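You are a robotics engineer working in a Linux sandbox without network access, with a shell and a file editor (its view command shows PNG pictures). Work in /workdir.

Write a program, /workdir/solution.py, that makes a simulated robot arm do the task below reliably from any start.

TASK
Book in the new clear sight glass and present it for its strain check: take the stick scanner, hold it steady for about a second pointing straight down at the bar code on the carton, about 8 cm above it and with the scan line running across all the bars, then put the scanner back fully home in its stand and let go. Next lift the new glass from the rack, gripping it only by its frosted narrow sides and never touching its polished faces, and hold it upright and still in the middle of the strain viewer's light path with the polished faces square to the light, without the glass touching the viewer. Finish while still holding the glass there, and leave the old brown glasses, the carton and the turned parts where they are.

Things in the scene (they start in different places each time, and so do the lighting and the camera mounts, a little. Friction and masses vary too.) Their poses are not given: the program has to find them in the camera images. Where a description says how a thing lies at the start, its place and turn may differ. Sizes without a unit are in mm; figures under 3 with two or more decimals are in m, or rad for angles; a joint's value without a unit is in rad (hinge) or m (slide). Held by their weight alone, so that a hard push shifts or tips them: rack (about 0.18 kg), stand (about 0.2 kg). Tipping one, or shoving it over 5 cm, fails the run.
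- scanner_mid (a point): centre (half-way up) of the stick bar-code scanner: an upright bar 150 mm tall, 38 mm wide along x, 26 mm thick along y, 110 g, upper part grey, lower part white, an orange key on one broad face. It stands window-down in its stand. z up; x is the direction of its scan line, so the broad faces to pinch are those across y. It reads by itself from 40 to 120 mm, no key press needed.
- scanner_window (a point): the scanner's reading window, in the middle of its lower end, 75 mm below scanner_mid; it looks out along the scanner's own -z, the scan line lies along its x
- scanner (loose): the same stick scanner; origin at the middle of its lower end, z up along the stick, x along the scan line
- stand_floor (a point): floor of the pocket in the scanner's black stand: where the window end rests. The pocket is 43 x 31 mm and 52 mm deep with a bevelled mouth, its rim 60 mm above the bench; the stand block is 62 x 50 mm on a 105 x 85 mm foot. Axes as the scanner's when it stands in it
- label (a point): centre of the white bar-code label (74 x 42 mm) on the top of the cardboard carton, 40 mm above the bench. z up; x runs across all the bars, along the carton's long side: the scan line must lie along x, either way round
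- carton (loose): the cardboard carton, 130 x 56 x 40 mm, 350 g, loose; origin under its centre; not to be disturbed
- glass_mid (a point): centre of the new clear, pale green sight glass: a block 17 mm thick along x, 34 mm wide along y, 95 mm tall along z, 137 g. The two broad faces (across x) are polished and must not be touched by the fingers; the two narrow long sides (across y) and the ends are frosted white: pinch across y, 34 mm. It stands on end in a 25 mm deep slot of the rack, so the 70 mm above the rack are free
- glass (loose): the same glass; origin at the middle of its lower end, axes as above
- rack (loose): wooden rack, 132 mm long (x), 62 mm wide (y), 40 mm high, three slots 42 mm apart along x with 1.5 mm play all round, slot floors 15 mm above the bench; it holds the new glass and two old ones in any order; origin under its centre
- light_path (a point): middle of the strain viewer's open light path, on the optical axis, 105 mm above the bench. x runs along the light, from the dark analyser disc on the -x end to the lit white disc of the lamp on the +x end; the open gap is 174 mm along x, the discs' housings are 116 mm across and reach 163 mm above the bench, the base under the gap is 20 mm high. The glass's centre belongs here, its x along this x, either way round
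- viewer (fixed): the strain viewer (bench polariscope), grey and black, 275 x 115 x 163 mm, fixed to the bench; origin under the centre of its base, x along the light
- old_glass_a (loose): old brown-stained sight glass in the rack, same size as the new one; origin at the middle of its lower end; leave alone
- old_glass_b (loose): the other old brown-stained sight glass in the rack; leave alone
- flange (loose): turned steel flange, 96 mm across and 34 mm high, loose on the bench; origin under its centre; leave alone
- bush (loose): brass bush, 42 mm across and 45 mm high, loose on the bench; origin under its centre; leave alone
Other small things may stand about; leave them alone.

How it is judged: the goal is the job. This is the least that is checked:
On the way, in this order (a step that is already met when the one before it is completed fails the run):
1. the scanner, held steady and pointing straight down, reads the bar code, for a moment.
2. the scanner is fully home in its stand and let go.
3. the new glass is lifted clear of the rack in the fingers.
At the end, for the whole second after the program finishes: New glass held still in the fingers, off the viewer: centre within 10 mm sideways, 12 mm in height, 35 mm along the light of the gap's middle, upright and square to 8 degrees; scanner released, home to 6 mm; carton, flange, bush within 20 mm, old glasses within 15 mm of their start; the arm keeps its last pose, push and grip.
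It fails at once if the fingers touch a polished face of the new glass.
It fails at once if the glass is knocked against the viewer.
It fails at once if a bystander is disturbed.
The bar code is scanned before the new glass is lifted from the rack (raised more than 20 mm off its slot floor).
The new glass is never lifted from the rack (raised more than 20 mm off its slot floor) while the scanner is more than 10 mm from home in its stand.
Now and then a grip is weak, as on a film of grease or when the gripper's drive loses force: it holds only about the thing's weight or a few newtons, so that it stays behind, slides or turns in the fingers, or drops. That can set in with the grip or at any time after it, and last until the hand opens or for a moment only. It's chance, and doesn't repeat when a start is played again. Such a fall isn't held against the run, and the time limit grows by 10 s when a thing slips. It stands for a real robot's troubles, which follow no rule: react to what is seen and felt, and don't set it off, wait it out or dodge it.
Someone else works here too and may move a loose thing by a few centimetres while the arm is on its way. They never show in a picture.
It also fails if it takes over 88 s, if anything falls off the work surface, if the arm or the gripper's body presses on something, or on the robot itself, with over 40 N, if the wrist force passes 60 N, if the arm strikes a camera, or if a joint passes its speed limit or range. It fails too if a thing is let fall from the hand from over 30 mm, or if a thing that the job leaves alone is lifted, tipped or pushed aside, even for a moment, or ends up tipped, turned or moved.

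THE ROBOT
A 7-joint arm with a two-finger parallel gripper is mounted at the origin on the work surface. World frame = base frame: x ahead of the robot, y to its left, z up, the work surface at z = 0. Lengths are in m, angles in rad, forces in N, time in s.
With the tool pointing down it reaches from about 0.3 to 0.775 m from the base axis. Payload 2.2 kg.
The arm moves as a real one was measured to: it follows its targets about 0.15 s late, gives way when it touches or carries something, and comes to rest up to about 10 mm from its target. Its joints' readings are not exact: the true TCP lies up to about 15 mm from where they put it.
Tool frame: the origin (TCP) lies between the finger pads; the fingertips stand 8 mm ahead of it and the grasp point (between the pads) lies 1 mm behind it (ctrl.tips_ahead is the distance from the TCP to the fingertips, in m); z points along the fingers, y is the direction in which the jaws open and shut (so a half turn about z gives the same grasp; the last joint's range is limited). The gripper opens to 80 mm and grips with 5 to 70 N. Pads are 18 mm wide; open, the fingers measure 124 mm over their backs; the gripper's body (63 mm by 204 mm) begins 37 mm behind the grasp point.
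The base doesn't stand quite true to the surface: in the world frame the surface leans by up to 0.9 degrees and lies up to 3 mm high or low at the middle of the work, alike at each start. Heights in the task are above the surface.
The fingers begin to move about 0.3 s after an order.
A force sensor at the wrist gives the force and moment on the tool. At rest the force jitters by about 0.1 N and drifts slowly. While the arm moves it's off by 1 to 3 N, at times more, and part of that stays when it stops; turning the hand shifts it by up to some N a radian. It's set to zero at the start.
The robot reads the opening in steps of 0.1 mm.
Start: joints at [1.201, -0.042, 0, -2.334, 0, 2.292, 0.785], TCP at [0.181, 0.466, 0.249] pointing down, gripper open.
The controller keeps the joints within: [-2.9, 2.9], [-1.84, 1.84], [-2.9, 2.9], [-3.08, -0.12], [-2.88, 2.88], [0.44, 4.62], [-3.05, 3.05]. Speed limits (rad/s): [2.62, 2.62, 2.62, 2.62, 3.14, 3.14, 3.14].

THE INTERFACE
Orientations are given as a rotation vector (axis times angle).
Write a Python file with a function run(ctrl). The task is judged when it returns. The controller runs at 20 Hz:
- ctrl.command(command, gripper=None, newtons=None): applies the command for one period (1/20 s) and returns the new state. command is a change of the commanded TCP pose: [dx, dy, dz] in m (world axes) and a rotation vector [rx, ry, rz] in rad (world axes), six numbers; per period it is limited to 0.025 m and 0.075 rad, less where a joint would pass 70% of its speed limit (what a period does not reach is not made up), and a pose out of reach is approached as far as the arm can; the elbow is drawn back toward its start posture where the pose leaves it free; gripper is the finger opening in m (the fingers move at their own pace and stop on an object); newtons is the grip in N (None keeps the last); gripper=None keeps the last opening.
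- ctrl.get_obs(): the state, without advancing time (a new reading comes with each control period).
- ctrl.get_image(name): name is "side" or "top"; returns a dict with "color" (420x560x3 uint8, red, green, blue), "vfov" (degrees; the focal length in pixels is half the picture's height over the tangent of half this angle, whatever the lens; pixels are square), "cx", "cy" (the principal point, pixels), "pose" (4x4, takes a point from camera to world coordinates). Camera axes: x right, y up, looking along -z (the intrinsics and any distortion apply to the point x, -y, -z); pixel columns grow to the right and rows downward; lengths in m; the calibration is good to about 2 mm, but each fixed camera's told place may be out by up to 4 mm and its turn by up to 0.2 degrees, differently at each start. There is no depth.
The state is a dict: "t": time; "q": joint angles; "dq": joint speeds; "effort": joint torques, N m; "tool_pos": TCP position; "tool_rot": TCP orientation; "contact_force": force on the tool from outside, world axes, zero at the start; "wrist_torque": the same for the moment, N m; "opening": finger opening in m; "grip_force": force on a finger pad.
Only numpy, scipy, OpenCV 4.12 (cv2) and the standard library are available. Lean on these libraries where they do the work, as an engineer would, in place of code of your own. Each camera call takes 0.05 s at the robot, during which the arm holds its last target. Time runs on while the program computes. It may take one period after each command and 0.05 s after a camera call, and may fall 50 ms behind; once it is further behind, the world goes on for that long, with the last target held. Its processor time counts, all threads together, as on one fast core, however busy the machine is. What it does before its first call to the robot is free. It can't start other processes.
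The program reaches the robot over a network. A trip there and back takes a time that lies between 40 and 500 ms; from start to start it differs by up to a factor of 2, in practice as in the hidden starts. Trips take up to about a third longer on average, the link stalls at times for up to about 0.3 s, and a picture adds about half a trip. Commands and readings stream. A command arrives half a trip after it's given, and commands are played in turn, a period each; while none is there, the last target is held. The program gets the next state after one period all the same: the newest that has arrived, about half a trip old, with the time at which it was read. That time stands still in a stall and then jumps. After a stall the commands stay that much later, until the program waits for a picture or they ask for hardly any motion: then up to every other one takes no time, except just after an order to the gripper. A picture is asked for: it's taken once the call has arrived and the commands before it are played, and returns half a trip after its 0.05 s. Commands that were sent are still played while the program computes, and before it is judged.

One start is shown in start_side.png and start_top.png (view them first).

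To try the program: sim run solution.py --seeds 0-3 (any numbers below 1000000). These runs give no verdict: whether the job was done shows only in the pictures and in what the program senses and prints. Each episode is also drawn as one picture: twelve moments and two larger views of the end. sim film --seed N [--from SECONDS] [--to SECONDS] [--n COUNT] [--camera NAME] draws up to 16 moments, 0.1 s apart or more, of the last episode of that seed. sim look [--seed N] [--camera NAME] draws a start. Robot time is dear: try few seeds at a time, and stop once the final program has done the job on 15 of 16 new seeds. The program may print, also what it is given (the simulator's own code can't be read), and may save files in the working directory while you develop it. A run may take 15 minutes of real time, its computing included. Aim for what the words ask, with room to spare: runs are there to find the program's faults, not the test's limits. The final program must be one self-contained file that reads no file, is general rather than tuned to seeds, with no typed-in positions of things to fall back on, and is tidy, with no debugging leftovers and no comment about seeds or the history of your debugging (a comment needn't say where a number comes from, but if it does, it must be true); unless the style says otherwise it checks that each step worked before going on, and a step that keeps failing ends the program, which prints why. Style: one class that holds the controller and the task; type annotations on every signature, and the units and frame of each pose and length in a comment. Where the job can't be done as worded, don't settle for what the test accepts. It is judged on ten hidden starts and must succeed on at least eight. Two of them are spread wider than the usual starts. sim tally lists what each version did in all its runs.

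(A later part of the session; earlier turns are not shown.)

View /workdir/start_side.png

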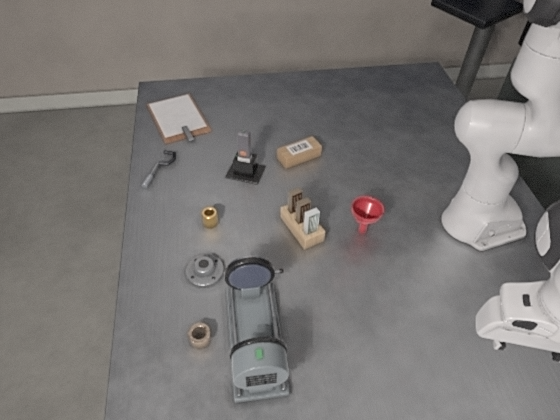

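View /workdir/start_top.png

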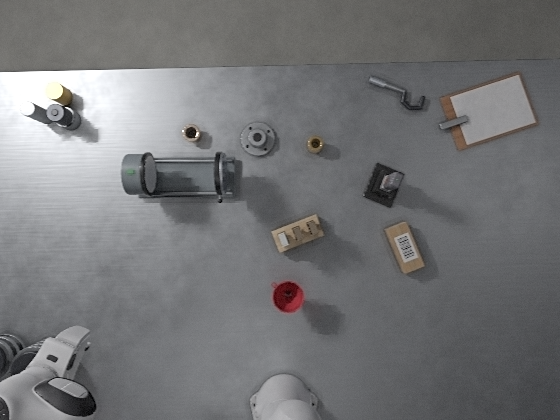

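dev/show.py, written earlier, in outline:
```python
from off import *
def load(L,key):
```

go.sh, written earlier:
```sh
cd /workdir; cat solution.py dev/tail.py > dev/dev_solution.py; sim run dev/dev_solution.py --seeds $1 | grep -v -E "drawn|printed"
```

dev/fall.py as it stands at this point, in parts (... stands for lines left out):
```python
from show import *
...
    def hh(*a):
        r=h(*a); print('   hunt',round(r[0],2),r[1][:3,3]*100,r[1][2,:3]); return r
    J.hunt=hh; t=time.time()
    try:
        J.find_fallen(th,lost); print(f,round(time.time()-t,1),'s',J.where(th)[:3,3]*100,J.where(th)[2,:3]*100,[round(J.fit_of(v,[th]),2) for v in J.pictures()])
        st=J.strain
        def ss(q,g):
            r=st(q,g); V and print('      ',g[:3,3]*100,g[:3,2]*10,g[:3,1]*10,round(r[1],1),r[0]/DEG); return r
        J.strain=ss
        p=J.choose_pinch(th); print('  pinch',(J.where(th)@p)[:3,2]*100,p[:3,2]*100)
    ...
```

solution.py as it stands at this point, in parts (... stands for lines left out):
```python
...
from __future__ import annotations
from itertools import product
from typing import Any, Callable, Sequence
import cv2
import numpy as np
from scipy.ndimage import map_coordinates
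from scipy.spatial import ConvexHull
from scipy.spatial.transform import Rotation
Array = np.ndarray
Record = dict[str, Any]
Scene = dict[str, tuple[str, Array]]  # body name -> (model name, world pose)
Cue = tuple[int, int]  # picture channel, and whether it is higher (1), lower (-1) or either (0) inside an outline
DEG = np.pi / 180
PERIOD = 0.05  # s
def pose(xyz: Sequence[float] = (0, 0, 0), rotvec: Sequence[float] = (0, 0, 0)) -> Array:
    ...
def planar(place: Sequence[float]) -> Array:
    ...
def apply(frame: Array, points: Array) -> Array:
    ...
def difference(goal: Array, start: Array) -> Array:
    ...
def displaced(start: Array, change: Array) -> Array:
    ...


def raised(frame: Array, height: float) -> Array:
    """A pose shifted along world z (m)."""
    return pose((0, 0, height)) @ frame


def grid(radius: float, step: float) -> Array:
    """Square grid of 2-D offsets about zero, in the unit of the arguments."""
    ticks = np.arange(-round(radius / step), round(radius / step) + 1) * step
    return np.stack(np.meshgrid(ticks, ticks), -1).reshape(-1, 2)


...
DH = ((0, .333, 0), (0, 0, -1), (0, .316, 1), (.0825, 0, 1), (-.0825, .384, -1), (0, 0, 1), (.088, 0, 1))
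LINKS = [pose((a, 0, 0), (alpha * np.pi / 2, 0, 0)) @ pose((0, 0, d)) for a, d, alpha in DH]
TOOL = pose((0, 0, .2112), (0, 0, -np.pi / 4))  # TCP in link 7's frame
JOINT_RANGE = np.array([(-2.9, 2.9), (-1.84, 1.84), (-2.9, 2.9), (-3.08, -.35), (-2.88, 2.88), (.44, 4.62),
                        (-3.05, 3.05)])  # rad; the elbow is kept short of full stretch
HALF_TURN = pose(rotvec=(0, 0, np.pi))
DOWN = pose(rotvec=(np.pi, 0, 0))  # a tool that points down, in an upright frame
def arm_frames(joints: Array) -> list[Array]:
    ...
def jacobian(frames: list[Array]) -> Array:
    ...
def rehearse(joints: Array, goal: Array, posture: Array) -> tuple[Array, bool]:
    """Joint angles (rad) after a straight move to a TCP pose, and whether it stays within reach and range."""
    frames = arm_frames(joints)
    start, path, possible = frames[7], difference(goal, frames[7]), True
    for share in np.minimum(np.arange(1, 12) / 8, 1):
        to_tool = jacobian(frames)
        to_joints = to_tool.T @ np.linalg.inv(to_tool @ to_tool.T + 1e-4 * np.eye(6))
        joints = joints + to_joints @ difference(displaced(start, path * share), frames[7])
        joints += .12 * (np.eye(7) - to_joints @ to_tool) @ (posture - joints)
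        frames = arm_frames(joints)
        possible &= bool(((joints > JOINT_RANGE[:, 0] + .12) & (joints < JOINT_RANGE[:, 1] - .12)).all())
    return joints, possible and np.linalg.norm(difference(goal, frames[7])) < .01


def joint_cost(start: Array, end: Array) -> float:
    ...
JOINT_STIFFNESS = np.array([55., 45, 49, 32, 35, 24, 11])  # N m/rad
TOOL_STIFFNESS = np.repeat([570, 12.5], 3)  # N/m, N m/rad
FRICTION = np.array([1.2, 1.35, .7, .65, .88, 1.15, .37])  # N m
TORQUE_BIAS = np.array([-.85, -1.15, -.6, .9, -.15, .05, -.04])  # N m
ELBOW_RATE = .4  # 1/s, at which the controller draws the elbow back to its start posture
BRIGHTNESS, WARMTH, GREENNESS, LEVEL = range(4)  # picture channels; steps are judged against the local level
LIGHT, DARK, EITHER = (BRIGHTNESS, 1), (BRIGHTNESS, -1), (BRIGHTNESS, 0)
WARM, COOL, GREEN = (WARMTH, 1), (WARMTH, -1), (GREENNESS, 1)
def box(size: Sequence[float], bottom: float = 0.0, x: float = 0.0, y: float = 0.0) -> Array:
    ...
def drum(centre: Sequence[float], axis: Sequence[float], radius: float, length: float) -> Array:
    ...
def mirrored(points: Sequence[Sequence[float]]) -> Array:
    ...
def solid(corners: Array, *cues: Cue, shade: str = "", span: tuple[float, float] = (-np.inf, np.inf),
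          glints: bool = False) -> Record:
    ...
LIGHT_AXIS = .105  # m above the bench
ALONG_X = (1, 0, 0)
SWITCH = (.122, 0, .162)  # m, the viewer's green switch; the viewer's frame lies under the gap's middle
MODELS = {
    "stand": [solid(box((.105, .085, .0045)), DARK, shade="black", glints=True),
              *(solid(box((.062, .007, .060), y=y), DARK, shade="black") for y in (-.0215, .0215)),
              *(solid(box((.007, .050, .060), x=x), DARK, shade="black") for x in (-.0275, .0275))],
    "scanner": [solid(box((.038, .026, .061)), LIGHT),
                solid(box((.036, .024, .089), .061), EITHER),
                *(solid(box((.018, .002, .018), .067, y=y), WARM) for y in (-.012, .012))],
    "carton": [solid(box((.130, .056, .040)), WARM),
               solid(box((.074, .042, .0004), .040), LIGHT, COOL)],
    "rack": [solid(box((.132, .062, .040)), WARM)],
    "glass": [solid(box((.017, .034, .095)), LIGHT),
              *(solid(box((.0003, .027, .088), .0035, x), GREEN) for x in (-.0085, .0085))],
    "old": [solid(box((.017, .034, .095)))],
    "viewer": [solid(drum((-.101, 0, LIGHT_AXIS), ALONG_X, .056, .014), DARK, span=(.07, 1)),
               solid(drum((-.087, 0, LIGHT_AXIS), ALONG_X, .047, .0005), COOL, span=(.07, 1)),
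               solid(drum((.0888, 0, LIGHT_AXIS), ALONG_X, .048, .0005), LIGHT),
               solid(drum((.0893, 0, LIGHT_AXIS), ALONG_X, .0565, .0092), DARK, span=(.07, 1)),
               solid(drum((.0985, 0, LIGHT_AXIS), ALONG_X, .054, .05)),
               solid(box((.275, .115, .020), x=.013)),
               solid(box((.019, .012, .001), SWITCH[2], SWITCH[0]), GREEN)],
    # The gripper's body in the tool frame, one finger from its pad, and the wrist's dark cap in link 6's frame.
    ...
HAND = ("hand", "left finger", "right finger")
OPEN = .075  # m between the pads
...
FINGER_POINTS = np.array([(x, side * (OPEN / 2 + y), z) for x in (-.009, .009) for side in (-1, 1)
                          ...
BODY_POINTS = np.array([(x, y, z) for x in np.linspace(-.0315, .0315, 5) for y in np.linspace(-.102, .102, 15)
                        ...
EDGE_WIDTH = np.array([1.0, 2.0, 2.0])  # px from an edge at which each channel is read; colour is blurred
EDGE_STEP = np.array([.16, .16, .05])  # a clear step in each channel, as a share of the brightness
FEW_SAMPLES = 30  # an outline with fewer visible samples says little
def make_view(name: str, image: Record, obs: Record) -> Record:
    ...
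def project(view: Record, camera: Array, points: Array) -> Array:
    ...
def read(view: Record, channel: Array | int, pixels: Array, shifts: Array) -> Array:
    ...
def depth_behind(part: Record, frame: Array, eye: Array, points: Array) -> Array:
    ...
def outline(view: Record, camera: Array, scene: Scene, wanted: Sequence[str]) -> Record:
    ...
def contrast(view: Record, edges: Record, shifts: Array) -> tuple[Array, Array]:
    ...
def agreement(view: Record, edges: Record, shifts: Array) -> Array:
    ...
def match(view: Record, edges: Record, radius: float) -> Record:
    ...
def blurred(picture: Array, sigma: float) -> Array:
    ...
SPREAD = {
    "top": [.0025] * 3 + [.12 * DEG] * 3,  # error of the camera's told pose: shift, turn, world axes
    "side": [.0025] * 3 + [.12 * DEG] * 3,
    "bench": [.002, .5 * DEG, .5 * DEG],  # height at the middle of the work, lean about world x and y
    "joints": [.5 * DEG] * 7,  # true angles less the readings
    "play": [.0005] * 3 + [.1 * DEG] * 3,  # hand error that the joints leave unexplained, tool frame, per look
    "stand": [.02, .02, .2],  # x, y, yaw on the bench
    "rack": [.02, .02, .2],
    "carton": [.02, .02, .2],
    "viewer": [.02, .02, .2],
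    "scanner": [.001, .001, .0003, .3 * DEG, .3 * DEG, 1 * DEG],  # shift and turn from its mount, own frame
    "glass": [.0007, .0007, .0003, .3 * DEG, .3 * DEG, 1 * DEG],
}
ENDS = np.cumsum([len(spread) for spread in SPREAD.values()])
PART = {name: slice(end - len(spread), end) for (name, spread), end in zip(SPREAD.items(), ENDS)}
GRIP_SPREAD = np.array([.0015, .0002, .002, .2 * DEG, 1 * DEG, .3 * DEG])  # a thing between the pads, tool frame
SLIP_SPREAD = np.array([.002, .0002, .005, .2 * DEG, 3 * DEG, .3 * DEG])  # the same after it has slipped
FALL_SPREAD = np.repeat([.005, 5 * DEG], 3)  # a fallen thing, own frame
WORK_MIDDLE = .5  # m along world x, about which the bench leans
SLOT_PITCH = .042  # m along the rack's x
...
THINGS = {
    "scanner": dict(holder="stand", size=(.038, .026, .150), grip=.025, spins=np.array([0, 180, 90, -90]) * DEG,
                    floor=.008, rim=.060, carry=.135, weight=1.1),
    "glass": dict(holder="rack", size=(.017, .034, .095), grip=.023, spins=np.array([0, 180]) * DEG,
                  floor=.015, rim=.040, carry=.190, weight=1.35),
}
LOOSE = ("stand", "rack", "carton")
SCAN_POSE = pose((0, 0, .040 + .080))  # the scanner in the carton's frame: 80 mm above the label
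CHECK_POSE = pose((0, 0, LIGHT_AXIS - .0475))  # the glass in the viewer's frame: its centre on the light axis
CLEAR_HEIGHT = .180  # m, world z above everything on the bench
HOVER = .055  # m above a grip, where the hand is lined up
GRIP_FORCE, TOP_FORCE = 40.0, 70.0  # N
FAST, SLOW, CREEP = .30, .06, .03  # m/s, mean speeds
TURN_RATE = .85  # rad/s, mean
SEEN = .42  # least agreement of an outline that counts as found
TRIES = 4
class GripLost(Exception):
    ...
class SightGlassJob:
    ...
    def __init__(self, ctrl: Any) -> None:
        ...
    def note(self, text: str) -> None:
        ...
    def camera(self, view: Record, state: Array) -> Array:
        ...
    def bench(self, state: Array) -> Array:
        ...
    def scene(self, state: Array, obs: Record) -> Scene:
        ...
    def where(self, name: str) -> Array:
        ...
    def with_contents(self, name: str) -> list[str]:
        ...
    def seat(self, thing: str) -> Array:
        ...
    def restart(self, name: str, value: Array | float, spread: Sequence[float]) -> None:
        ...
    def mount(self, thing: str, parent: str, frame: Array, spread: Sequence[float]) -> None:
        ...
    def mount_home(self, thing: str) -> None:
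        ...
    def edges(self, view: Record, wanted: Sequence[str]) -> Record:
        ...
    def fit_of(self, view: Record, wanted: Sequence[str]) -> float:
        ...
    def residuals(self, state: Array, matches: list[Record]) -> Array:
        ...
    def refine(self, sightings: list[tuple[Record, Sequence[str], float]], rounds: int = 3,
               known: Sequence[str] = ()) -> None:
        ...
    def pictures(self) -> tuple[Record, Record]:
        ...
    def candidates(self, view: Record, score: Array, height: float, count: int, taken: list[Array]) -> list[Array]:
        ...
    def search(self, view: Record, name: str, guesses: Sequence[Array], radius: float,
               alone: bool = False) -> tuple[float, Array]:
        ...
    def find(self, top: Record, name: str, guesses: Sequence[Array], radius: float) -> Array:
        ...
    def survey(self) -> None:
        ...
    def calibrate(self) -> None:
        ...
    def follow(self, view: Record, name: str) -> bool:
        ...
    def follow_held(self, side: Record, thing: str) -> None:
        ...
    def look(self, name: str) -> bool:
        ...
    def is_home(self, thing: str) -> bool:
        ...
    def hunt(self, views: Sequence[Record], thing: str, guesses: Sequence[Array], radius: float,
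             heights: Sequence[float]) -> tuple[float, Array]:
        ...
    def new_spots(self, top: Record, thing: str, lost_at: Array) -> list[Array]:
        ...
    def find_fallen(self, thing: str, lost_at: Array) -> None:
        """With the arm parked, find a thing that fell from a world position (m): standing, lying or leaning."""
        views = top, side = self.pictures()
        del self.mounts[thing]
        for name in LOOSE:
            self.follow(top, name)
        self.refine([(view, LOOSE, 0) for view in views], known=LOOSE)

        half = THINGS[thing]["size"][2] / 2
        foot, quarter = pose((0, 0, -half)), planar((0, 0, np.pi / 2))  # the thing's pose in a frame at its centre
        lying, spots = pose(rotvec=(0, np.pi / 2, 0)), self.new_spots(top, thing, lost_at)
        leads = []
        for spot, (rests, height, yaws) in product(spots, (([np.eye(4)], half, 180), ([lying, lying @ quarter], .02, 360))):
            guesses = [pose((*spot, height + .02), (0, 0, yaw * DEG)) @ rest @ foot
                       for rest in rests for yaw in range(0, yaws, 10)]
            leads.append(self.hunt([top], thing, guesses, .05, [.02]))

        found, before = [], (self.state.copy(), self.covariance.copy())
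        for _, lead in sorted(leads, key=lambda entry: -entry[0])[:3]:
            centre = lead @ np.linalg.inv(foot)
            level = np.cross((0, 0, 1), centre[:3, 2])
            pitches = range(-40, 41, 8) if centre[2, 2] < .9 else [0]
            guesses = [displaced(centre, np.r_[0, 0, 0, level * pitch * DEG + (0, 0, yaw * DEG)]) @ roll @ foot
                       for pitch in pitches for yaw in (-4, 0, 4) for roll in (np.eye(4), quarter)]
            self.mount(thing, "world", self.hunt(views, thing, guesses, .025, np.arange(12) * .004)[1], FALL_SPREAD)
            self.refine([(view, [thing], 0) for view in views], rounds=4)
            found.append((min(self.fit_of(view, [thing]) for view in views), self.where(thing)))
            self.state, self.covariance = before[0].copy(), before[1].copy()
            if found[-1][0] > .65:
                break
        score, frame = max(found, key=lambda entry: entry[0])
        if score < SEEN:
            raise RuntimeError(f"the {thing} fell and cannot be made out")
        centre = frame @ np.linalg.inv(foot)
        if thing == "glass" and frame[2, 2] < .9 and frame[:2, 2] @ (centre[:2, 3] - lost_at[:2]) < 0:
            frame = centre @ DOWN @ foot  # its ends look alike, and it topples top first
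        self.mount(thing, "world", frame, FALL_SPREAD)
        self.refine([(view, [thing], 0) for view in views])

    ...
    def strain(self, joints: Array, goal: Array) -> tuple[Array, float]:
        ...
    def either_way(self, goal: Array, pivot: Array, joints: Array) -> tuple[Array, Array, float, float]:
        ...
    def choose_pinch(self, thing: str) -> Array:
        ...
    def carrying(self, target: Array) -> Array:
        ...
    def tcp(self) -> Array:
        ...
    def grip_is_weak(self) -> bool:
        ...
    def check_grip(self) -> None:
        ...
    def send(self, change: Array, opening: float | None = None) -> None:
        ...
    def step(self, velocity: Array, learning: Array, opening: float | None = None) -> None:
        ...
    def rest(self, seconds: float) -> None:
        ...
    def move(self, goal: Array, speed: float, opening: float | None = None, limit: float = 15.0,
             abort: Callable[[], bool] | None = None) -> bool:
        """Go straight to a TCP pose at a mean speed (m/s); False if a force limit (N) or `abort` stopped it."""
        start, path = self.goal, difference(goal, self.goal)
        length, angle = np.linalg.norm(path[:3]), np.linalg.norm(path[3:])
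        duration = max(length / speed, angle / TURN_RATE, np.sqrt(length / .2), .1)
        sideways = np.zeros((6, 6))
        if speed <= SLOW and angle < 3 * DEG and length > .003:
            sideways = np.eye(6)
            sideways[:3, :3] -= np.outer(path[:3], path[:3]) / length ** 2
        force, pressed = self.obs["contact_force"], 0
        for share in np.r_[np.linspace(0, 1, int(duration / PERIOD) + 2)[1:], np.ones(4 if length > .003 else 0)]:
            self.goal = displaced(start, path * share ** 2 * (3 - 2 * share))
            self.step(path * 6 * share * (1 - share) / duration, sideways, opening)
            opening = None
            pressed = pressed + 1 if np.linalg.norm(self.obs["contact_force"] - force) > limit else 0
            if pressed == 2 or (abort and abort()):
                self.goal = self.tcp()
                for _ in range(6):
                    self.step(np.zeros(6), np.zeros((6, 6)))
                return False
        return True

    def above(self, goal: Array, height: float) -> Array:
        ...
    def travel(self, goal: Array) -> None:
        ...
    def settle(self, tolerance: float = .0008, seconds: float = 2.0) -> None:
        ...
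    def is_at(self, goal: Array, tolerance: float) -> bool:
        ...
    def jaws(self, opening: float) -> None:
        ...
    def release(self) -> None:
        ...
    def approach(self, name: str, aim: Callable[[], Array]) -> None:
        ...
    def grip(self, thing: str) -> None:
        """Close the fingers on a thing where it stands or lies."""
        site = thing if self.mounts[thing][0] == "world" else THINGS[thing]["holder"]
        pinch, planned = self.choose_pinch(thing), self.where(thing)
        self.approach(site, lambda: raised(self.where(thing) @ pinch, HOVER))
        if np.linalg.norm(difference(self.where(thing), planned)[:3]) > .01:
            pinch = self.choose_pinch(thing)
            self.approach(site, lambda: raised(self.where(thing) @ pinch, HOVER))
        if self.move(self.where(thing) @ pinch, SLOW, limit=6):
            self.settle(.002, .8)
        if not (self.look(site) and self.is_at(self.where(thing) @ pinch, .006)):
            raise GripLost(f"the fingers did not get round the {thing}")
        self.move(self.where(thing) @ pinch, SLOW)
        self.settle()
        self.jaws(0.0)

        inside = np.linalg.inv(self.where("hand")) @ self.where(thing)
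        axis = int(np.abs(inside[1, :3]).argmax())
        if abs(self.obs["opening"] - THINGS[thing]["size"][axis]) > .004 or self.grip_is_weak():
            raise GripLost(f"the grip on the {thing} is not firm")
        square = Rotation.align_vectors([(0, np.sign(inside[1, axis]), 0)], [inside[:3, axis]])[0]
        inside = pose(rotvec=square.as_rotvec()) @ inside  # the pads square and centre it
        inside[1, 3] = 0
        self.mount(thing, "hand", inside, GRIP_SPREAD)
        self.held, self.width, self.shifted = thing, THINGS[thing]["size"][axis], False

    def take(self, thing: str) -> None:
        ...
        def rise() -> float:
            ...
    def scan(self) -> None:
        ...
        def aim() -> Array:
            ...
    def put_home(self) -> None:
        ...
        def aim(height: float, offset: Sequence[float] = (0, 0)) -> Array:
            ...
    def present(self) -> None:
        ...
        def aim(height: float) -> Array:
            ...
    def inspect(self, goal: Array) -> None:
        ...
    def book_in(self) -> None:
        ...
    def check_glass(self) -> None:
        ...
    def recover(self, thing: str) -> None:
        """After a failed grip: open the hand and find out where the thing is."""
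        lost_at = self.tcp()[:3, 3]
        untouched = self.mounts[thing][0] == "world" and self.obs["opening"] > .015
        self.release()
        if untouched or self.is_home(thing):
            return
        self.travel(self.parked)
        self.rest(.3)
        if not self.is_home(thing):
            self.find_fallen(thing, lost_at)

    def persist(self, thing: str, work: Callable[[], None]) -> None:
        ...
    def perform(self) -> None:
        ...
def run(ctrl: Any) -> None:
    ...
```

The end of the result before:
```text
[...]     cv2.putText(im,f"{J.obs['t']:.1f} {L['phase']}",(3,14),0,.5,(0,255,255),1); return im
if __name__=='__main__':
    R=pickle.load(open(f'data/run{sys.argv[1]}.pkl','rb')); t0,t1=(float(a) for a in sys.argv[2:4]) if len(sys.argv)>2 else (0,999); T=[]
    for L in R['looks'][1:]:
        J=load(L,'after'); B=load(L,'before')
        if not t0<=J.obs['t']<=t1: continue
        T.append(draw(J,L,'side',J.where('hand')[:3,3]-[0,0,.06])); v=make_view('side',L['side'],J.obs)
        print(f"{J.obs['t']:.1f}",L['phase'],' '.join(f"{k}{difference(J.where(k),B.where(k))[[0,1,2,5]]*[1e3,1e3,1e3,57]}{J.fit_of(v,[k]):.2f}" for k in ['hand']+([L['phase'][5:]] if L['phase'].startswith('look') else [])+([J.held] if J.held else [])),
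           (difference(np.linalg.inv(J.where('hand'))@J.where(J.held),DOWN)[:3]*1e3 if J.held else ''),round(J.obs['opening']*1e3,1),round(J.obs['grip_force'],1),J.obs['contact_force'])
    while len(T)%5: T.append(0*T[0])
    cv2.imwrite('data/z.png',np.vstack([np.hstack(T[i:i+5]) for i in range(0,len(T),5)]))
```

```bash
cd /workdir && cp solution.py dev/v8.py && python3 - <<'E'
s=open('solution.py').read()
s=s.replace('''def grid(radius''','''def route(start: Array, goal: Array, shares: Array) -> list[Array]:
    """World poses at shares (0 to 1) of the way from one pose to another, swinging round the base's axis."""
    swing = np.arctan2(goal[1, 3], goal[0, 3]) - np.arctan2(start[1, 3], start[0, 3])
    rest = difference(planar((0, 0, -swing)) @ goal, start)
    return [planar((0, 0, swing * share)) @ displaced(start, rest * share) for share in shares]


def grid(radius''',1)
s=s.replace('''after a straight move to a TCP pose, and''','''after a move to a TCP pose, and''')
s=s.replace('''    frames = arm_frames(joints)
    start, path, possible = frames[7], difference(goal, frames[7]), True
    for share in np.minimum(np.arange(1, 12) / 8, 1):
''','''    frames, possible = arm_frames(joints), True
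    for waypoint in route(frames[7], goal, np.minimum(np.arange(1, 12) / 8, 1)):
''')
s=s.replace("difference(displaced(start, path * share), frames[7])","difference(waypoint, frames[7])")
s=s.replace('''        """Go straight to a TCP pose at a mean speed (m/s); False if a force limit (N) or `abort` stopped it."""
        start, path = self.goal, difference(goal, self.goal)
        length, angle = np.linalg.norm(path[:3]), np.linalg.norm(path[3:])
''','''        """Go to a TCP pose at a mean speed (m/s); False if a force limit (N) or `abort` stopped it."""
        path = 100 * difference(*route(self.goal, goal, np.array([.51, .5])))
        length, angle = np.linalg.norm(path[:3]), np.linalg.norm(path[3:])
''')
s=s.replace('''        for share in np.r_[np.linspace(0, 1, int(duration / PERIOD) + 2)[1:], np.ones(4 if length > .003 else 0)]:
            self.goal = displaced(start, path * share ** 2 * (3 - 2 * share))
            self.step(path * 6 * share * (1 - share) / duration, sideways, opening)
            opening = None
''','''        times = np.r_[np.linspace(0, 1, int(duration / PERIOD) + 2)[1:], np.ones(4 if length > .003 else 0)]
        for waypoint in route(self.goal, goal, times ** 2 * (3 - 2 * times)):
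            velocity, self.goal = difference(waypoint, self.goal) / PERIOD, waypoint
            self.step(velocity, sideways, opening)
            opening = None
''')
s=s.replace('''        for spot, (rests, height, yaws) in product(spots, (([np.eye(4)], half, 180), ([lying, lying @ quarter], .02, 360))):
''','''        stances = ([np.eye(4)], half, 180), ([lying, lying @ quarter], .02, 360)  # rests, height (m), yaws (degrees)
        for spot, (rests, height, yaws) in product(spots, stances):
''')
open('solution.py','w').write(s)
E
export OMP_NUM_THREADS=1; V=1 python3 dev/fall.py data/fall/a*.pkl 2>&1 | head -120
```

```text
   hunt 0.54 [ 36.8 -39.8   2.1] [0. 0. 1.]
   hunt 0.39 [ 27.8 -50.6   3.4] [-0.  1.  0.]
   hunt 0.1 [ 13.8 -35.    1.9] [0. 0. 1.]
   hunt 0.15 [ 15.6 -40.    3.8] [-1.  0.  0.]
   hunt 0.47 [21.1 18.5  1.6] [0. 0. 1.]
   hunt 0.54 [11.8 18.   3.5] [-1.  0.  0.]
   hunt 0.32 [13.2 19.   2.8] [-0.8  0.   0.5]
   hunt 0.58 [ 36.1 -41.3   4.5] [0. 0. 1.]
   hunt 0.27 [21.6 18.2  3.7] [0. 0. 1.]
data/fall/a444916.pkl 3.8 s [ 36.1 -41.8   4.2] [ 4.7  4.  99.8] [0.47, 0.76]
       [ 36.  -41.1  16.6] [  0.1  -0.6 -10. ] [-8.8  4.8 -0.4] 100.0 [-200.8 -125.1   43.3  -90.2  -44.3  -56.9  264. ]
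       [ 36.1 -41.4  24.6] [  0.1  -0.1 -10. ] [ 8.8 -4.7  0.1] 100.0 [-197.2 -107.4   54.5  -85.   -65.4  -58.5  433.5]
       [ 36.1 -41.4  24.6] [  0.1  -0.1 -10. ] [-8.8  4.7 -0.1] 100.0 [-206.6 -115.8   38.   -82.4  -45.9  -50.2  263.6]
       [ 52.5 -32.9  13.5] [  0.1  -0.1 -10. ] [6.7 7.4 0. ] 100.0 [-192.1 -108.4   51.   -54.1  -50.4  -73.2  393.8]
       [ 52.5 -32.9  13.5] [  0.1  -0.1 -10. ] [-6.7 -7.4 -0. ] 100.0 [-201.6 -114.4   26.   -51.2  -25.4  -68.2  223.9]
       [ 36.  -41.1  16.6] [  0.1  -0.6 -10. ] [ 8.8 -4.8  0.4] 100.0 [-239.3 -132.   -17.1  -87.    14.2  -50.2  125.7]
       [ 36.1 -41.4  24.6] [  0.1  -0.1 -10. ] [-8.8  4.7 -0.1] 100.0 [-207.3 -116.2   37.   -82.2  -44.7  -49.9  264.4]
       [ 36.1 -41.4  24.6] [  0.1  -0.1 -10. ] [ 8.8 -4.7  0.1] 100.0 [-230.  -122.    -1.7  -78.7    2.3  -43.9  115.4]
       [ 52.5 -32.9  13.5] [  0.1  -0.1 -10. ] [-6.7 -7.4 -0. ] 100.0 [-201.8 -114.5   25.5  -51.2  -24.9  -68.2  224.1]
       [ 52.5 -32.9  13.5] [  0.1  -0.1 -10. ] [6.7 7.4 0. ] 100.0 [-217.3 -115.8  -12.9  -50.4   12.6  -67.1   60.6]
       [ 36.  -41.1  16.6] [-0.7 -2.1 -9.7] [-8.8  4.8 -0.4] 100.0 [-200.5 -129.3   37.1  -94.1  -46.9  -59.6  264.9]
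       [ 36.1 -41.4  24.6] [ 0.9  1.5 -9.8] [ 8.8 -4.7  0.1] 100.0 [-199.8 -104.    59.4  -80.   -62.7  -55.2  435. ]
       [ 36.1 -41.4  24.6] [-0.7 -1.6 -9.8] [-8.8  4.7 -0.1] 100.0 [-206.  -119.4   32.6  -87.1  -49.5  -53.   262.2]
       [ 52.5 -32.9  13.5] [-1.2  1.1 -9.9] [6.7 7.4 0. ] 100.0 [-194.2 -106.    49.2  -47.6  -50.1  -67.9  394.7]
       [ 52.5 -32.9  13.5] [ 1.4 -1.2 -9.8] [-6.7 -7.4 -0. ] 100.0 [-196.6 -123.8   27.2  -71.8  -25.5  -68.6  220.3]
       [ 36.  -41.1  16.6] [ 1.   0.9 -9.9] [-8.8  4.8 -0.4] 100.0 [-201.7 -120.9   49.5  -85.5  -42.2  -54.5  263.5]
       [ 36.1 -41.4  24.6] [-0.7 -1.6 -9.8] [ 8.8 -4.7  0.1] 100.0 [-194.7 -111.1   50.   -89.6  -68.1  -62.4  432.8]
       [ 36.1 -41.4  24.6] [ 0.9  1.5 -9.8] [-8.8  4.7 -0.1] 100.0 [-207.6 -112.4   43.6  -77.2  -42.4  -47.9  265.6]
       [ 52.5 -32.9  13.5] [ 1.4 -1.2 -9.8] [6.7 7.4 0. ] 100.0 [-182.2 -113.3   56.2  -75.   -52.1  -76.9  385.5]
       [ 52.5 -32.9  13.5] [-1.2  1.1 -9.9] [-6.7 -7.4 -0. ] 100.0 [-204.7 -103.9   29.5  -29.6  -29.1  -69.8  226.3]
       [ 36.  -41.1  16.6] [ 1.   0.9 -9.9] [ 8.8 -4.8  0.4] 100.0 [-234.8 -131.3   -6.7  -82.8   16.8  -49.3  124. ]
       [ 36.1 -41.4  24.6] [-0.7 -1.6 -9.8] [-8.8  4.7 -0.1] 100.0 [-205.6 -119.2   33.1  -87.1  -50.1  -53.2  261.9]
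       [ 36.1 -41.4  24.6] [ 0.9  1.5 -9.8] [ 8.8 -4.7  0.1] 100.0 [-227.9 -120.2    5.6  -74.1    6.6  -43.1  117. ]
       [ 52.5 -32.9  13.5] [ 1.4 -1.2 -9.8] [-6.7 -7.4 -0. ] 100.0 [-195.9 -123.5   28.5  -71.9  -26.6  -68.8  219.6]
       [ 52.5 -32.9  13.5] [-1.2  1.1 -9.9] [6.7 7.4 0. ] 100.0 [-215.4 -101.6  -13.5  -21.3   15.7  -71.9   58.2]
       [ 36.  -41.1  16.6] [-0.7 -2.1 -9.7] [ 8.8 -4.8  0.4] 100.0 [-244.7 -131.5  -28.8  -90.5   12.2  -51.1  128.4]
       [ 36.1 -41.4  24.6] [ 0.9  1.5 -9.8] [-8.8  4.7 -0.1] 100.0 [-209.  -113.5   40.8  -76.8  -38.8  -47.   267.7]
       [ 36.1 -41.4  24.6] [-0.7 -1.6 -9.8] [ 8.8 -4.7  0.1] 100.0 [-232.9 -123.4   -9.8  -82.9   -1.6  -44.9  114.6]
       [ 52.5 -32.9  13.5] [-1.2  1.1 -9.9] [-6.7 -7.4 -0. ] 100.0 [-202.1 -110.7   27.8  -43.   -27.4  -63.8  223.6]
       [ 52.5 -32.9  13.5] [ 1.4 -1.2 -9.8] [6.7 7.4 0. ] 100.0 [-219.9 -125.6  -15.1  -70.9   10.9  -66.7   62.6]
       [ 36.  -41.1  16.6] [-1.5 -3.6 -9.2] [-8.8  4.8 -0.4] 100.0 [-200.9 -133.5   30.6  -97.3  -50.   -62.4  266.3]
       [ 36.1 -41.4  24.6] [ 1.7  3.  -9.4] [ 8.8 -4.7  0.1] 100.0 [-202.6 -100.9   64.7  -74.5  -59.9  -52.1  437.3]
       [ 36.1 -41.4  24.6] [-1.5 -3.1 -9.4] [-8.8  4.7 -0.1] 100.0 [-205.6 -123.    27.2  -91.2  -53.3  -56.2  261.3]
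       [ 52.5 -32.9  13.5] [-2.5  2.2 -9.4] [6.7 7.4 0. ] 100.0 [-189.  -109.    50.3  -58.6  -54.1  -58.7  387.7]
       [ 52.5 -32.9  13.5] [ 2.6 -2.3 -9.4] [-6.7 -7.4 -0. ] 100.0 [-192.6 -130.7   28.4  -86.2  -24.5  -71.9  218.6]
       [ 36.  -41.1  16.6] [ 1.8  2.4 -9.5] [-8.8  4.8 -0.4] 100.0 [-203.1 -116.7   55.7  -80.1  -40.5  -52.4  263.6]
       [ 36.1 -41.4  24.6] [-1.5 -3.1 -9.4] [ 8.8 -4.7  0.1] 100.0 [-192.2 -114.9   46.1  -93.6  -71.2  -66.8  432.6]
       [ 36.1 -41.4  24.6] [ 1.7  3.  -9.4] [-8.8  4.7 -0.1] 100.0 [-209.  -109.1   49.3  -71.6  -38.8  -45.9  268.3]
       [ 52.5 -32.9  13.5] [ 2.6 -2.3 -9.4] [6.7 7.4 0. ] 100.0 [-173.4 -115.1   62.2  -89.9  -52.3  -83.4  379.2]
       [ 52.5 -32.9  13.5] [-2.5  2.2 -9.4] [-6.7 -7.4 -0. ] 100.0 [-227.9  -56.7   57.    69.7  -50.9 -102.5  252.7]
       [ 36.  -41.1  16.6] [ 1.8  2.4 -9.5] [ 8.8 -4.8  0.4] 100.0 [-231.3 -129.8    2.5  -77.9   19.9  -48.4  123.1]
       [ 36.1 -41.4  24.6] [-1.5 -3.1 -9.4] [-8.8  4.7 -0.1] 100.0 [-203.8 -122.3   29.7  -91.6  -55.6  -57.3  260. ]
       [ 36.1 -41.4  24.6] [ 1.7  3.  -9.4] [ 8.8 -4.7  0.1] 100.0 [-226.4 -118.2   12.4  -69.2   11.2  -42.5  119. ]
       [ 52.5 -32.9  13.5] [ 2.6 -2.3 -9.4] [-6.7 -7.4 -0. ] 100.0 [-190.4 -129.8   31.9  -86.5  -27.1  -72.6  216.7]
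       [ 52.5 -32.9  13.5] [-2.5  2.2 -9.4] [6.7 7.4 0. ] 100.0 [-217.4 -112.5  -11.4  -38.5   16.5  -56.5   61.1]
       [ 36.  -41.1  16.6] [-1.5 -3.6 -9.2] [ 8.8 -4.8  0.4] 100.0 [-250.3 -129.4  -41.4  -93.1   11.3  -52.   132.3]
       [ 36.1 -41.4  24.6] [ 1.7  3.  -9.4] [-8.8  4.7 -0.1] 100.0 [-211.4 -111.2   43.9  -70.7  -31.3  -44.5  272.7]
       [ 36.1 -41.4  24.6] [-1.5 -3.1 -9.4] [ 8.8 -4.7  0.1] 100.0 [-236.7 -124.2  -19.2  -86.5   -4.5  -45.9  115. ]
       [ 52.5 -32.9  13.5] [-2.5  2.2 -9.4] [-6.7 -7.4 -0. ] 100.0 [-201.4 -109.6   29.8  -38.8  -29.3  -58.2  221.4]
       [ 52.5 -32.9  13.5] [ 2.6 -2.3 -9.4] [6.7 7.4 0. ] 100.0 [-222.7 -132.6  -18.   -85.2    8.8  -69.5   63.9]
       [ 36.  -41.1  16.6] [-2.6 -5.5 -7.9] [-8.8  4.8 -0.4] 100.0 [-202.8 -139.4   20.4 -100.5  -55.7  -67.   269.1]
       [ 36.1 -41.4  24.6] [ 2.8  5.  -8.2] [ 8.8 -4.7  0.1] 100.0 [-207.1  -95.9   74.9  -65.6  -57.4  -49.1  441.5]
       [ 36.1 -41.4  24.6] [-2.6 -5.1 -8.2] [-8.8  4.7 -0.1] 100.0 [-205.6 -128.6   19.3  -96.4  -59.2  -61.6  261.2]
       [ 52.5 -32.9  13.5] [-4.2  3.8 -8.3] [6.7 7.4 0. ] 100.0 [-218.4  -81.8   68.3   18.2  -67.5  -70.4  419.1]
       [ 52.5 -32.9  13.5] [ 4.3 -3.9 -8.1] [-6.7 -7.4 -0. ] 100.0 [-187.7 -140.5   29.6 -103.2  -21.3  -79.7  218.7]
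       [ 36.  -41.1  16.6] [ 2.8  4.5 -8.4] [-8.8  4.8 -0.4] 100.0 [-206.4 -110.8   65.4  -70.6  -38.8  -49.9  264.8]
       [ 36.1 -41.4  24.6] [-2.6 -5.1 -8.2] [ 8.8 -4.7  0.1] 100.0 [-187.8 -120.4   42.4  -98.5  -77.2  -74.8  433.5]
       [ 36.1 -41.4  24.6] [ 2.8  5.  -8.2] [-8.8  4.7 -0.1] 100.0 [-211.8 -104.6   58.   -62.3  -32.9  -43.7  273.7]
       [ 52.5 -32.9  13.5] [ 4.3 -3.9 -8.1] [6.7 7.4 0. ] 100.0 [-159.7 -111.6   74.8 -108.4  -50.8  -97.8  367.6]
       [ 52.5 -32.9  13.5] [-4.2  3.8 -8.3] [-6.7 -7.4 -0. ] 100.0 [-219.3  -71.5   59.    40.5  -49.6  -79.1  249.6]
       [ 36.  -41.1  16.6] [ 2.8  4.5 -8.4] [ 8.8 -4.8  0.4] 100.0 [-228.1 -126.6   14.1  -69.2   25.   -47.5  122.8]
       [ 36.1 -41.4  24.6] [-2.6 -5.1 -8.2] [-8.8  4.7 -0.1] 100.0 [-200.  -126.9   26.5  -97.1  -64.8  -65.1  258.3]
       [ 36.1 -41.4  24.6] [ 2.8  5.  -8.2] [ 8.8 -4.7  0.1] 100.0 [-225.4 -114.9   21.6  -60.9   18.4  -42.2  122.7]
       [ 52.5 -32.9  13.5] [ 4.3 -3.9 -8.1] [-6.7 -7.4 -0. ] 100.0 [-180.9 -137.6   39.  -103.8  -26.4  -81.4  213.5]
       [ 52.5 -32.9  13.5] [-4.2  3.8 -8.3] [6.7 7.4 0. ] 118.5 [-124.2 -102.8   31.    26.3   99.5  -97.8  130.9]
       [ 36.  -41.1  16.6] [-2.6 -5.5 -7.9] [ 8.8 -4.8  0.4] 100.0 [-257.3 -123.1  -60.3  -95.4   11.5  -52.8  140.2]
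       [ 36.1 -41.4  24.6] [ 2.8  5.  -8.2] [-8.8  4.7 -0.1] 100.0 [-215.  -108.2   48.4  -61.   -19.   -42.2  281.5]
       [ 36.1 -41.4  24.6] [-2.6 -5.1 -8.2] [ 8.8 -4.7  0.1] 100.0 [-244.3 -123.1  -36.   -90.7   -6.1  -47.2  118.3]
       [ 52.5 -32.9  13.5] [-4.2  3.8 -8.3] [-6.7 -7.4 -0. ] 100.0 [-182.8 -112.2   49.9  -70.4  -57.1  -43.7  201.3]
       [ 52.5 -32.9  13.5] [ 4.3 -3.9 -8.1] [6.7 7.4 0. ] 100.0 [-230.  -140.9  -26.9 -102.     6.   -76.8   67. ]
       [ 36.  -41.1  16.6] [-3.3 -6.6 -6.7] [-8.8  4.8 -0.4] 100.0 [-204.8 -142.9   13.4 -101.4  -60.3  -70.3  271.5]
       [ 36.1 -41.4  24.6] [ 3.4  6.2 -7.1] [ 8.8 -4.7  0.1] 100.0 [-210.5  -92.5   83.7  -59.3  -57.2  -48.2  444.7]
       [ 36.1 -41.4  24.6] [-3.2 -6.3 -7.1] [-8.8  4.7 -0.1] 100.0 [-206.1 -132.3   14.1  -99.   -63.5  -65.7  261.8]
       [ 52.5 -32.9  13.5] [-5.2  4.7 -7.1] [6.7 7.4 0. ] 294.2 [-277.2 -239.8  184.2   25.5 -894.7 -441.4 -277.6]
       [ 52.5 -32.9  13.5] [ 5.3 -4.8 -7. ] [-6.7 -7.4 -0. ] 100.0 [-185.4 -147.4   29.4 -112.3  -18.7  -86.4  220.4]
       [ 36.  -41.1  16.6] [ 3.5  5.8 -7.4] [-8.8  4.8 -0.4] 100.0 [-209.4 -107.1   72.5  -63.3  -38.2  -48.8  266.3]
       [ 36.1 -41.4  24.6] [-3.2 -6.3 -7.1] [ 8.8 -4.7  0.1] 100.0 [-183.1 -123.1   43.1 -100.9  -83.1  -82.2  434.8]
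       [ 36.1 -41.4  24.6] [ 3.4  6.2 -7.1] [-8.8  4.7 -0.1] 100.0 [-214.4 -102.    63.8  -55.3  -28.4  -42.9  278.4]
       [ 52.5 -32.9  13.5] [ 5.3 -4.8 -7. ] [6.7 7.4 0. ] 100.0 [-151.4 -101.8   86.2 -119.6  -46.8 -111.3  353.3]
       [ 52.5 -32.9  13.5] [-5.2  4.7 -7.1] [-6.7 -7.4 -0. ] 455.4 [-225.5 -144.4  127.4  -12.5 -187.6   -4.4  199.5]
       [ 36.  -41.1  16.6] [ 3.5  5.8 -7.4] [ 8.8 -4.8  0.4] 100.0 [-227.4 -124.    20.5  -62.2   28.7  -47.4  123. ]
       [ 36.1 -41.4  24.6] [-3.2 -6.3 -7.1] [-8.8  4.7 -0.1] 100.0 [-196.2 -129.9   26.3  -99.9  -71.7  -71.8  258.2]
       [ 36.1 -41.4  24.6] [ 3.4  6.2 -7.1] [ 8.8 -4.7  0.1] 100.0 [-225.6 -112.7   27.1  -54.8   23.3  -42.5  125.3]
       [ 52.5 -32.9  13.5] [ 5.3 -4.8 -7. ] [-6.7 -7.4 -0. ] 100.0 [-172.7 -141.9   46.1 -113.3  -25.   -89.2  211.5]
       [ 52.5 -32.9  13.5] [-5.2  4.7 -7.1] [6.7 7.4 0. ] 100.0 [-227.7 -113.4  -34.   -43.7   52.7  -43.8   78.5]
       [ 36.  -41.1  16.6] [-3.3 -6.6 -6.7] [ 8.8 -4.8  0.4] 100.0 [-259.8 -117.4  -71.7  -95.7   12.2  -53.   146. ]
       [ 36.1 -41.4  24.6] [ 3.4  6.2 -7.1] [-8.8  4.7 -0.1] 100.0 [-219.9 -108.5   44.1  -53.7    0.   -41.6  293.2]
       [ 36.1 -41.4  24.6] [-3.2 -6.3 -7.1] [ 8.8 -4.7  0.1] 100.0 [-249.6 -120.3  -48.4  -92.6   -5.5  -47.9  122.4]
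       [ 52.5 -32.9  13.5] [-5.2  4.7 -7.1] [-6.7 -7.4 -0. ] 100.0 [  10.8   26.8   13.5 1116.5 -144.2 -214.   468.8]
       [ 52.5 -32.9  13.5] [ 5.3 -4.8 -7. ] [6.7 7.4 0. ] 100.0 [-240.8 -144.   -40.3 -111.2    5.   -83.4   72.4]
       [ 36.  -41.1  16.6] [ 4.   6.8 -6.1] [-8.8  4.8 -0.4] 100.0 [-213.5 -103.6   80.4  -54.7  -38.3  -48.6  268.7]
       [ 36.1 -41.4  24.6] [-3.8 -7.3 -5.7] [ 8.8 -4.7  0.1] 100.0 [  71.   -44.8 -313.2 -221.4  -22.3 -502.8  275.5]
       [ 36.1 -41.4  24.6] [ 3.9  7.2 -5.7] [-8.8  4.7 -0.1] 100.0 [-217.8  -99.9   69.3  -47.4  -22.9  -42.9  284. ]
       [ 52.5 -32.9  13.5] [ 6.1 -5.5 -5.7] [6.7 7.4 0. ] 100.0 [-147.3  -87.2   99.1 -129.5  -32.2 -123.8  328.8]
       [ 52.5 -32.9  13.5] [-6.   5.5 -5.8] [-6.7 -7.4 -0. ] 219.9 [-756.3  216.8 -345.2  -39.4   19.7  171.2  423.7]
       [ 36.  -41.1  16.6] [ 4.   6.8 -6.1] [ 8.8 -4.8  0.4] 100.0 [-227.8 -121.1   25.8  -54.    32.4  -47.8  123.2]
       [ 36.1 -41.4  24.6] [-3.8 -7.3 -5.7] [-8.8  4.7 -0.1] 100.0 [-191.  -132.5   28.4 -101.9  -79.3  -79.7  259.2]
       [ 36.1 -41.4  24.6] [ 3.9  7.2 -5.7] [ 8.8 -4.7  0.1] 100.0 [-226.6 -110.5   31.8  -47.9   28.7  -43.4  128.1]
       [ 52.5 -32.9  13.5] [ 6.1 -5.5 -5.7] [-6.7 -7.4 -0. ] 100.0 [-162.  -145.    56.4 -121.4  -22.9  -98.7  208.8]
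       [ 52.5 -32.9  13.5] [-6.   5.5 -5.8] [6.7 7.4 0. ] 100.0 [ 328.3  444.   306.7 -354.9  274.1 -764.6  777.4]
data/fall/a444916.pkl there is no safe way to grip the scanner where it is
   hunt 0.46 [ 43.4 -20.1   2. ] [0. 0. 1.]
   hunt 0.66 [ 47.9 -23.1   3.4] [-0.  1.  0.]
   hunt 0.35 [ 36.1 -20.9   2. ] [0. 0. 1.]
   hunt 0.66 [ 47.8 -23.2   3.3] [-0.  1.  0.]
   hunt 0.33 [ 36.1 -27.4   2. ] [0. 0. 1.]
   hunt 0.35 [ 32.9 -26.7   3.9] [-1.  0.  0.]
   hunt 0.61 [ 47.9 -22.6   5.3] [-0.  1.  0.]
   hunt 0.61 [ 47.8 -22.7   5.3] [-0.  1.  0.]
   hunt 0.36 [ 45.7 -21.4   1.2] [0. 0. 1.]
```

```bash
cd /workdir && export OMP_NUM_THREADS=1; cat > dev/t.py <<'E'
from show import *
R=pickle.load(open('data/fall/a444916.pkl','rb')); L=[L for L in R['looks'] if L['phase'].startswith('find_fallen')][0]; J=load(L,'before')
print(J.obs['q']/DEG,J.posture/DEG,J.obs['tool_pos'])
for s in R['steps'][-130::8]: print(s[4],s[0]['q']/DEG,s[0]['tool_pos']*100,s[0]['t'])
g=pose((.36,-.41,.166))@DOWN
print(rehearse(J.obs['q'],g,J.posture))
E
python3 dev/t.py; cat dev/off.py | head -20
```

```text
[-132.4 -104.3    2.7 -136.7    3.4   25.7  175. ] [-132.4 -104.3    2.7 -136.7    3.4   25.7  175. ] [0.1 0.1 0.5]
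scan: [ -43.6    5.2   -6.2 -124.3    1.8  130.3  111.8] [ 35.8 -41.9  25. ] 22.0333
recover:scanner [ -44.3    5.2   -5.4 -124.3    1.8  130.3  111.7] [ 35.8 -41.9  25. ] 22.4333
recover:scanner [ -45.     5.2   -4.8 -124.3    1.8  130.4  111.7] [ 35.8 -41.8  25. ] 22.8333
recover:scanner [ -45.5    5.2   -4.2 -124.3    1.8  130.4  111.7] [ 35.8 -41.8  25. ] 23.2333
recover:scanner [ -46.     5.2   -3.7 -124.3    1.8  130.4  111.7] [ 35.8 -41.8  25. ] 23.6333
recover:scanner [ -46.4    4.6   -3.3 -122.9    1.8  128.8  111.7] [ 36.2 -42.2  26.4] 24.0333
recover:scanner [ -46.7    1.4   -2.8 -120.5    1.4  122.6  112.1] [ 36.  -41.6  30.4] 24.95
recover:scanner [ -46.8    0.4   -2.2 -121.9    1.4  123.   114.9] [ 36.  -40.8  30.3] 25.35
recover:scanner [ -46.5   -7.6    1.4 -131.7    1.3  124.1  129.7] [ 34.9 -34.7  29.9] 25.75
recover:scanner [ -43.9  -22.     7.5 -146.7    4.7  124.8  155.4] [ 33.2 -23.9  29.3] 26.15
recover:scanner [ -51.7  -43.4   29.7 -157.7   27.1  116.4  174.6] [ 31.7 -10.8  29.8] 26.55
recover:scanner [ -73.   -78.5   50.7 -159.9   54.1   83.   175. ] [28.3 -3.1 29.3] 26.95
recover:scanner [ -98.1 -103.2   40.8 -155.7   52.1   57.1  175. ] [24.3 -5.1 35.2] 27.35
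recover:scanner [-118.5 -104.2   22.  -145.2   34.3   38.   175. ] [18.2 -1.6 43.4] 27.75
recover:scanner [-128.2 -104.2    8.9 -136.8   15.5   26.3  175. ] [13.7  5.5 47.8] 28.15
recover:scanner [-131.4 -104.2    3.2 -136.7    4.8   25.8  175. ] [10.2  7.9 48.3] 28.55
recover:scanner [-132.4 -104.2    2.7 -136.7    3.4   25.7  175. ] [10.   8.2 48.3] 28.95
(array([-3.9, -2.3,  0.1, -1.5, -0.1, -0.8,  3. ]), False)
import sys,pickle,glob,time; sys.path.insert(0,'/workdir')
from solution import *
class Fake:
    def __init__(s,top,side,obs): s.i=dict(top=top,side=side); s.o=obs
    def get_obs(s): return s.o
    def get_image(s,n): return s.i[n]
def starts():
    for f in sorted(glob.glob('data/cap*.pkl')):
        d=pickle.load(open(f,'rb')); yield f,Fake(d['top'][0],d['side'][0],d['obs'])
    for f in sorted(glob.glob('data/hand*.pkl')):
        d=pickle.load(open(f,'rb'))['shots'][0]; yield f,Fake(d['top'],d['side'],d['obs'])
    for f in sorted(glob.glob('data/run*.pkl')):
        d=pickle.load(open(f,'rb'))['looks'][0]; yield f,Fake(d['top'],d['side'],d['before']['obs'])
if __name__=='__main__':
  for f,c in starts():
    J=SightGlassJob(c); t=time.time(); J.survey(); t=time.time()-t; V=J.pictures()
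    print(f,round(t,2),' '.join(f"{k} {J.fit_of(V[0],[k]):.2f}/{J.fit_of(V[1],[k]):.2f}" for k in ('stand','scanner','rack','glass','carton','viewer')),(J.state[PART['scanner']][:2]*1e3).round(1))
```

```bash
cd /workdir && export OMP_NUM_THREADS=1; python3 - <<'E'
s=open('solution.py').read()
s=s.replace("self.travel(self.parked)","self.travel(self.either_way(self.parked, self.parked, self.obs[\"q\"])[0])")
open('solution.py','w').write(s)
s=open('dev/fall.py').read()
s=s.replace("        st=J.strain","        J.obs=R['looks'][0]['before']['obs']; J.posture=J.obs['q'].copy(); t=time.time(); st=J.strain").replace("p[:3,2]*100)","p[:3,2]*100,time.time()-t)")
open('dev/fall.py','w').write(s)
E
V=1 python3 dev/fall.py data/fall/a*.pkl 2>&1 | grep -v hunt| head -120
```

```text
data/fall/a444916.pkl 3.5 s [ 36.1 -41.8   4.2] [ 4.7  4.  99.8] [0.47, 0.76]
       [ 36.  -41.1  16.6] [  0.1  -0.6 -10. ] [-8.8  4.8 -0.4] 0.0 [   6.6   20.9  -54.7 -129.3   25.   142.2   97.9]
       [ 36.1 -41.4  24.6] [  0.1  -0.1 -10. ] [ 8.8 -4.7  0.1] 100.0 [  29.1   41.5  -86.8 -121.3   47.3  115.3  261.9]
       [ 36.1 -41.4  24.6] [  0.1  -0.1 -10. ] [-8.8  4.7 -0.1] 0.0 [  12.9   11.9  -63.4 -124.2   14.   129.3  104. ]
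       [ 52.5 -32.9  13.5] [  0.1  -0.1 -10. ] [6.7 7.4 0. ] 100.0 [  18.1   42.6  -55.3 -109.7   45.   128.2  207.2]
       [ 52.5 -32.9  13.5] [  0.1  -0.1 -10. ] [-6.7 -7.4 -0. ] 0.0 [  -1.2   30.8  -32.6 -111.7   23.6  136.5   39.8]
       [ 36.  -41.1  16.6] [  0.1  -0.6 -10. ] [ 8.8 -4.8  0.4] 0.0 [  -7.8   15.7  -40.3 -130.    14.2  144.3  -74.7]
       [ 36.1 -41.4  24.6] [  0.1  -0.1 -10. ] [-8.8  4.7 -0.1] 0.0 [  16.1   13.4  -66.9 -124.1   16.2  128.9  102.4]
       [ 36.1 -41.4  24.6] [  0.1  -0.1 -10. ] [ 8.8 -4.7  0.1] 0.0 [  -5.6    7.5  -44.1 -124.5    7.   130.2  -71.1]
       [ 52.5 -32.9  13.5] [  0.1  -0.1 -10. ] [-6.7 -7.4 -0. ] 0.0 [   2.2   32.1  -36.4 -111.4   26.8  135.7   37.8]
       [ 52.5 -32.9  13.5] [  0.1  -0.1 -10. ] [6.7 7.4 0. ] 0.0 [ -19.5   26.9  -13.1 -112.4    9.   139.  -130.8]
  pinch [  1.3  -6.1 -99.8] [   0.   -0. -100.] 0.07665824890136719
data/fall/a450619.pkl 3.8 s [ 48.2 -22.5   5.3] [ 9.6 99.5 -3.3] [0.58, 0.58]
       [ 35.7 -23.    5.3] [ 7.3 -0.4 -6.8] [ 0.3 -9.9  1. ] 100.0 [  97.5  -22.  -139.3 -148.6  139.2  152.9 -144.7]
       [ 44.2 -19.6  24.5] [ 3.5 -6.2 -7. ] [8.7 4.9 0. ] 100.0 [ 112.3  -24.4 -109.1 -139.4   85.3  238.8 -181.6]
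       [ 44.5 -20.4  24.5] [-3.4  6.1 -7.1] [-8.7 -4.9 -0. ] 100.0 [117.4 -98.4 -71.4 -69.7 121.1 297.7 -53. ]
       [ 59.5 -37.7  13.4] [ 0.1 -7.1 -7. ] [10.   0.1  0.1] 100.0 [ 142.   -85.7 -113.7  -40.4   65.2  260.6 -217.3]
       [ 59.5 -38.5  13.4] [-0.   7.  -7.1] [-10.   -0.1  -0.1] 100.0 [ 112.5  -91.3  -91.8  -41.3  -48.3   73.5 -246.6]
       [ 35.7 -23.    5.3] [ 7.3 -0.4 -6.8] [-0.3  9.9 -1. ] 0.0 [  11.    22.   -45.1 -153.4  135.5  132.2   62.9]
       [ 44.2 -19.6  24.5] [ 3.5 -6.2 -7. ] [-8.7 -4.9 -0. ] 0.0 [  40.7   11.9  -41.4 -138.3  103.8  212.2   -5.7]
       [ 44.5 -20.4  24.5] [-3.4  6.1 -7.1] [8.7 4.9 0. ] 100.0 [  13.2   31.3  -54.4 -102.7   35.4   74.7  233. ]
       [ 59.5 -37.7  13.4] [ 0.1 -7.1 -7. ] [-10.   -0.1  -0.1] 0.0 [-25.2  73.9  20.2 -40.4 109.7 246.3 -36.6]
       [ 59.5 -38.5  13.4] [-0.   7.  -7.1] [10.   0.1  0.1] 100.0 [  27.9   24.9  -59.9 -196.8 -124.7  254.6    4.3]
  pinch [ 73.2  -4.2 -68. ] [ -0.  -70.7 -70.7] 0.08500170707702637
data/fall/a458158.pkl 3.4 s [43.2 -4.5  1.7] [  1.4 100.    0.5] [0.7, 0.71]
data/fall/a458158.pkl there is no safe way to grip the glass where it is
```

```bash
cd /workdir && python3 - <<'E'
s=open('solution.py').read()
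s=s.replace('''        centre = frame @ np.linalg.inv(foot)
        if thing == "glass" and frame[2, 2] < .9 and frame[:2, 2] @ (centre[:2, 3] - lost_at[:2]) < 0:
            frame = centre @ DOWN @ foot  # its ends look alike, and it topples top first
        self.mount(thing, "world", frame, FALL_SPREAD)
''','''        centre, spread = frame @ np.linalg.inv(foot), FALL_SPREAD
        if frame[2, 2] > .98:  # on its end it can only stand straight
            frame = pose(frame[:3, 3], (0, 0, np.arctan2(frame[1, 0], frame[0, 0])))
            spread = spread * (1, 1, 1, .1, .1, 1)
        elif thing == "glass" and frame[:2, 2] @ (centre[:2, 3] - lost_at[:2]) < 0:
            frame = centre @ DOWN @ foot  # its ends look alike, and it topples top first
        self.mount(thing, "world", frame, spread)
''')
s=s.replace('''self.mount(thing, "hand", inside, GRIP_SPREAD)''','''self.mount(thing, "hand", inside, SLIP_SPREAD if site == thing else GRIP_SPREAD)''')
open('solution.py','w').write(s)
E
bash dev/go.sh 0-2
```

```text
seed 0: ran (83.3 s, 6.69 s of it while the program computed)
  peaks (forces smoothed over 0.04 s; joint_speed as a share of its limit): {'wrist_N': 18.78, 'joint_speed': 0.69}
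       [fault] 15.6 scan:
    15.7 s: the grip is giving: squeezing harder
    16.6 s: the scanner has slipped out of the fingers
    51.7 s: the scanner did not go home
    54.3 s: the scanner has shifted in the fingers
    54.3 s: the scanner did not go home
    54.3 s: the grip is giving: squeezing harder
    57.9 s: the stand has moved
    57.9 s: the scanner has shifted in the fingers
    57.9 s: the scanner did not go home
    62.3 s: the scanner did not go home
    67.1 s: the scanner did not go home
    71.5 s: the scanner did not go home
    76.4 s: the scanner did not go home
    81.1 s: the scanner did not go home
    stopped: the scanner does not go into its stand
    id 450619 survey:0-0 calibrate:0-6 take:scanner6-14 scan:14-17 is_home:scanner19-19 is_home:scanner22-22 find_fallen:scanner22-23 recover:scanner17-23 take:scanner23-38 scan:38-45 put_home:45-82
seed 1: ran (52.15 s, 3.82 s of it while the program computed)
  peaks (forces smoothed over 0.04 s; joint_speed as a share of its limit): {'wrist_N': 9.91, 'joint_speed': 0.36}
       [fault] 15.1 scan:
    15.2 s: the grip is giving: squeezing harder
    25.6 s: the scanner did not go home
       [fault] 44.5 present:
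    44.6 s: the grip is giving: squeezing harder
    done: the glass is held in the light path
    id 435282 survey:0-0 calibrate:0-4 take:scanner4-14 scan:14-19 put_home:19-32 is_home:scanner32-32 take:glass32-44 present:44-50
seed 2: ran (76.74 s, 6.22 s of it while the program computed)
  peaks (forces smoothed over 0.04 s; joint_speed as a share of its limit): {'wrist_N': 5.5, 'joint_speed': 0.31}
       [fault] 20.2 scan:
    20.6 s: the grip is giving: squeezing harder
    21.6 s: the scanner has slipped out of the fingers
    23.9 s: the stand has moved
    28.7 s: the stand has moved
    done: the glass is held in the light path
    id 444916 survey:0-0 calibrate:0-5 take:scanner5-16 scan:16-22 is_home:scanner24-24 is_home:scanner28-29 find_fallen:scanner29-29 recover:scanner22-29 take:scanner29-43 scan:43-47 put_home:47-57 is_home:scanner57-57 take:glass57-70 present:70-75
3 run
```

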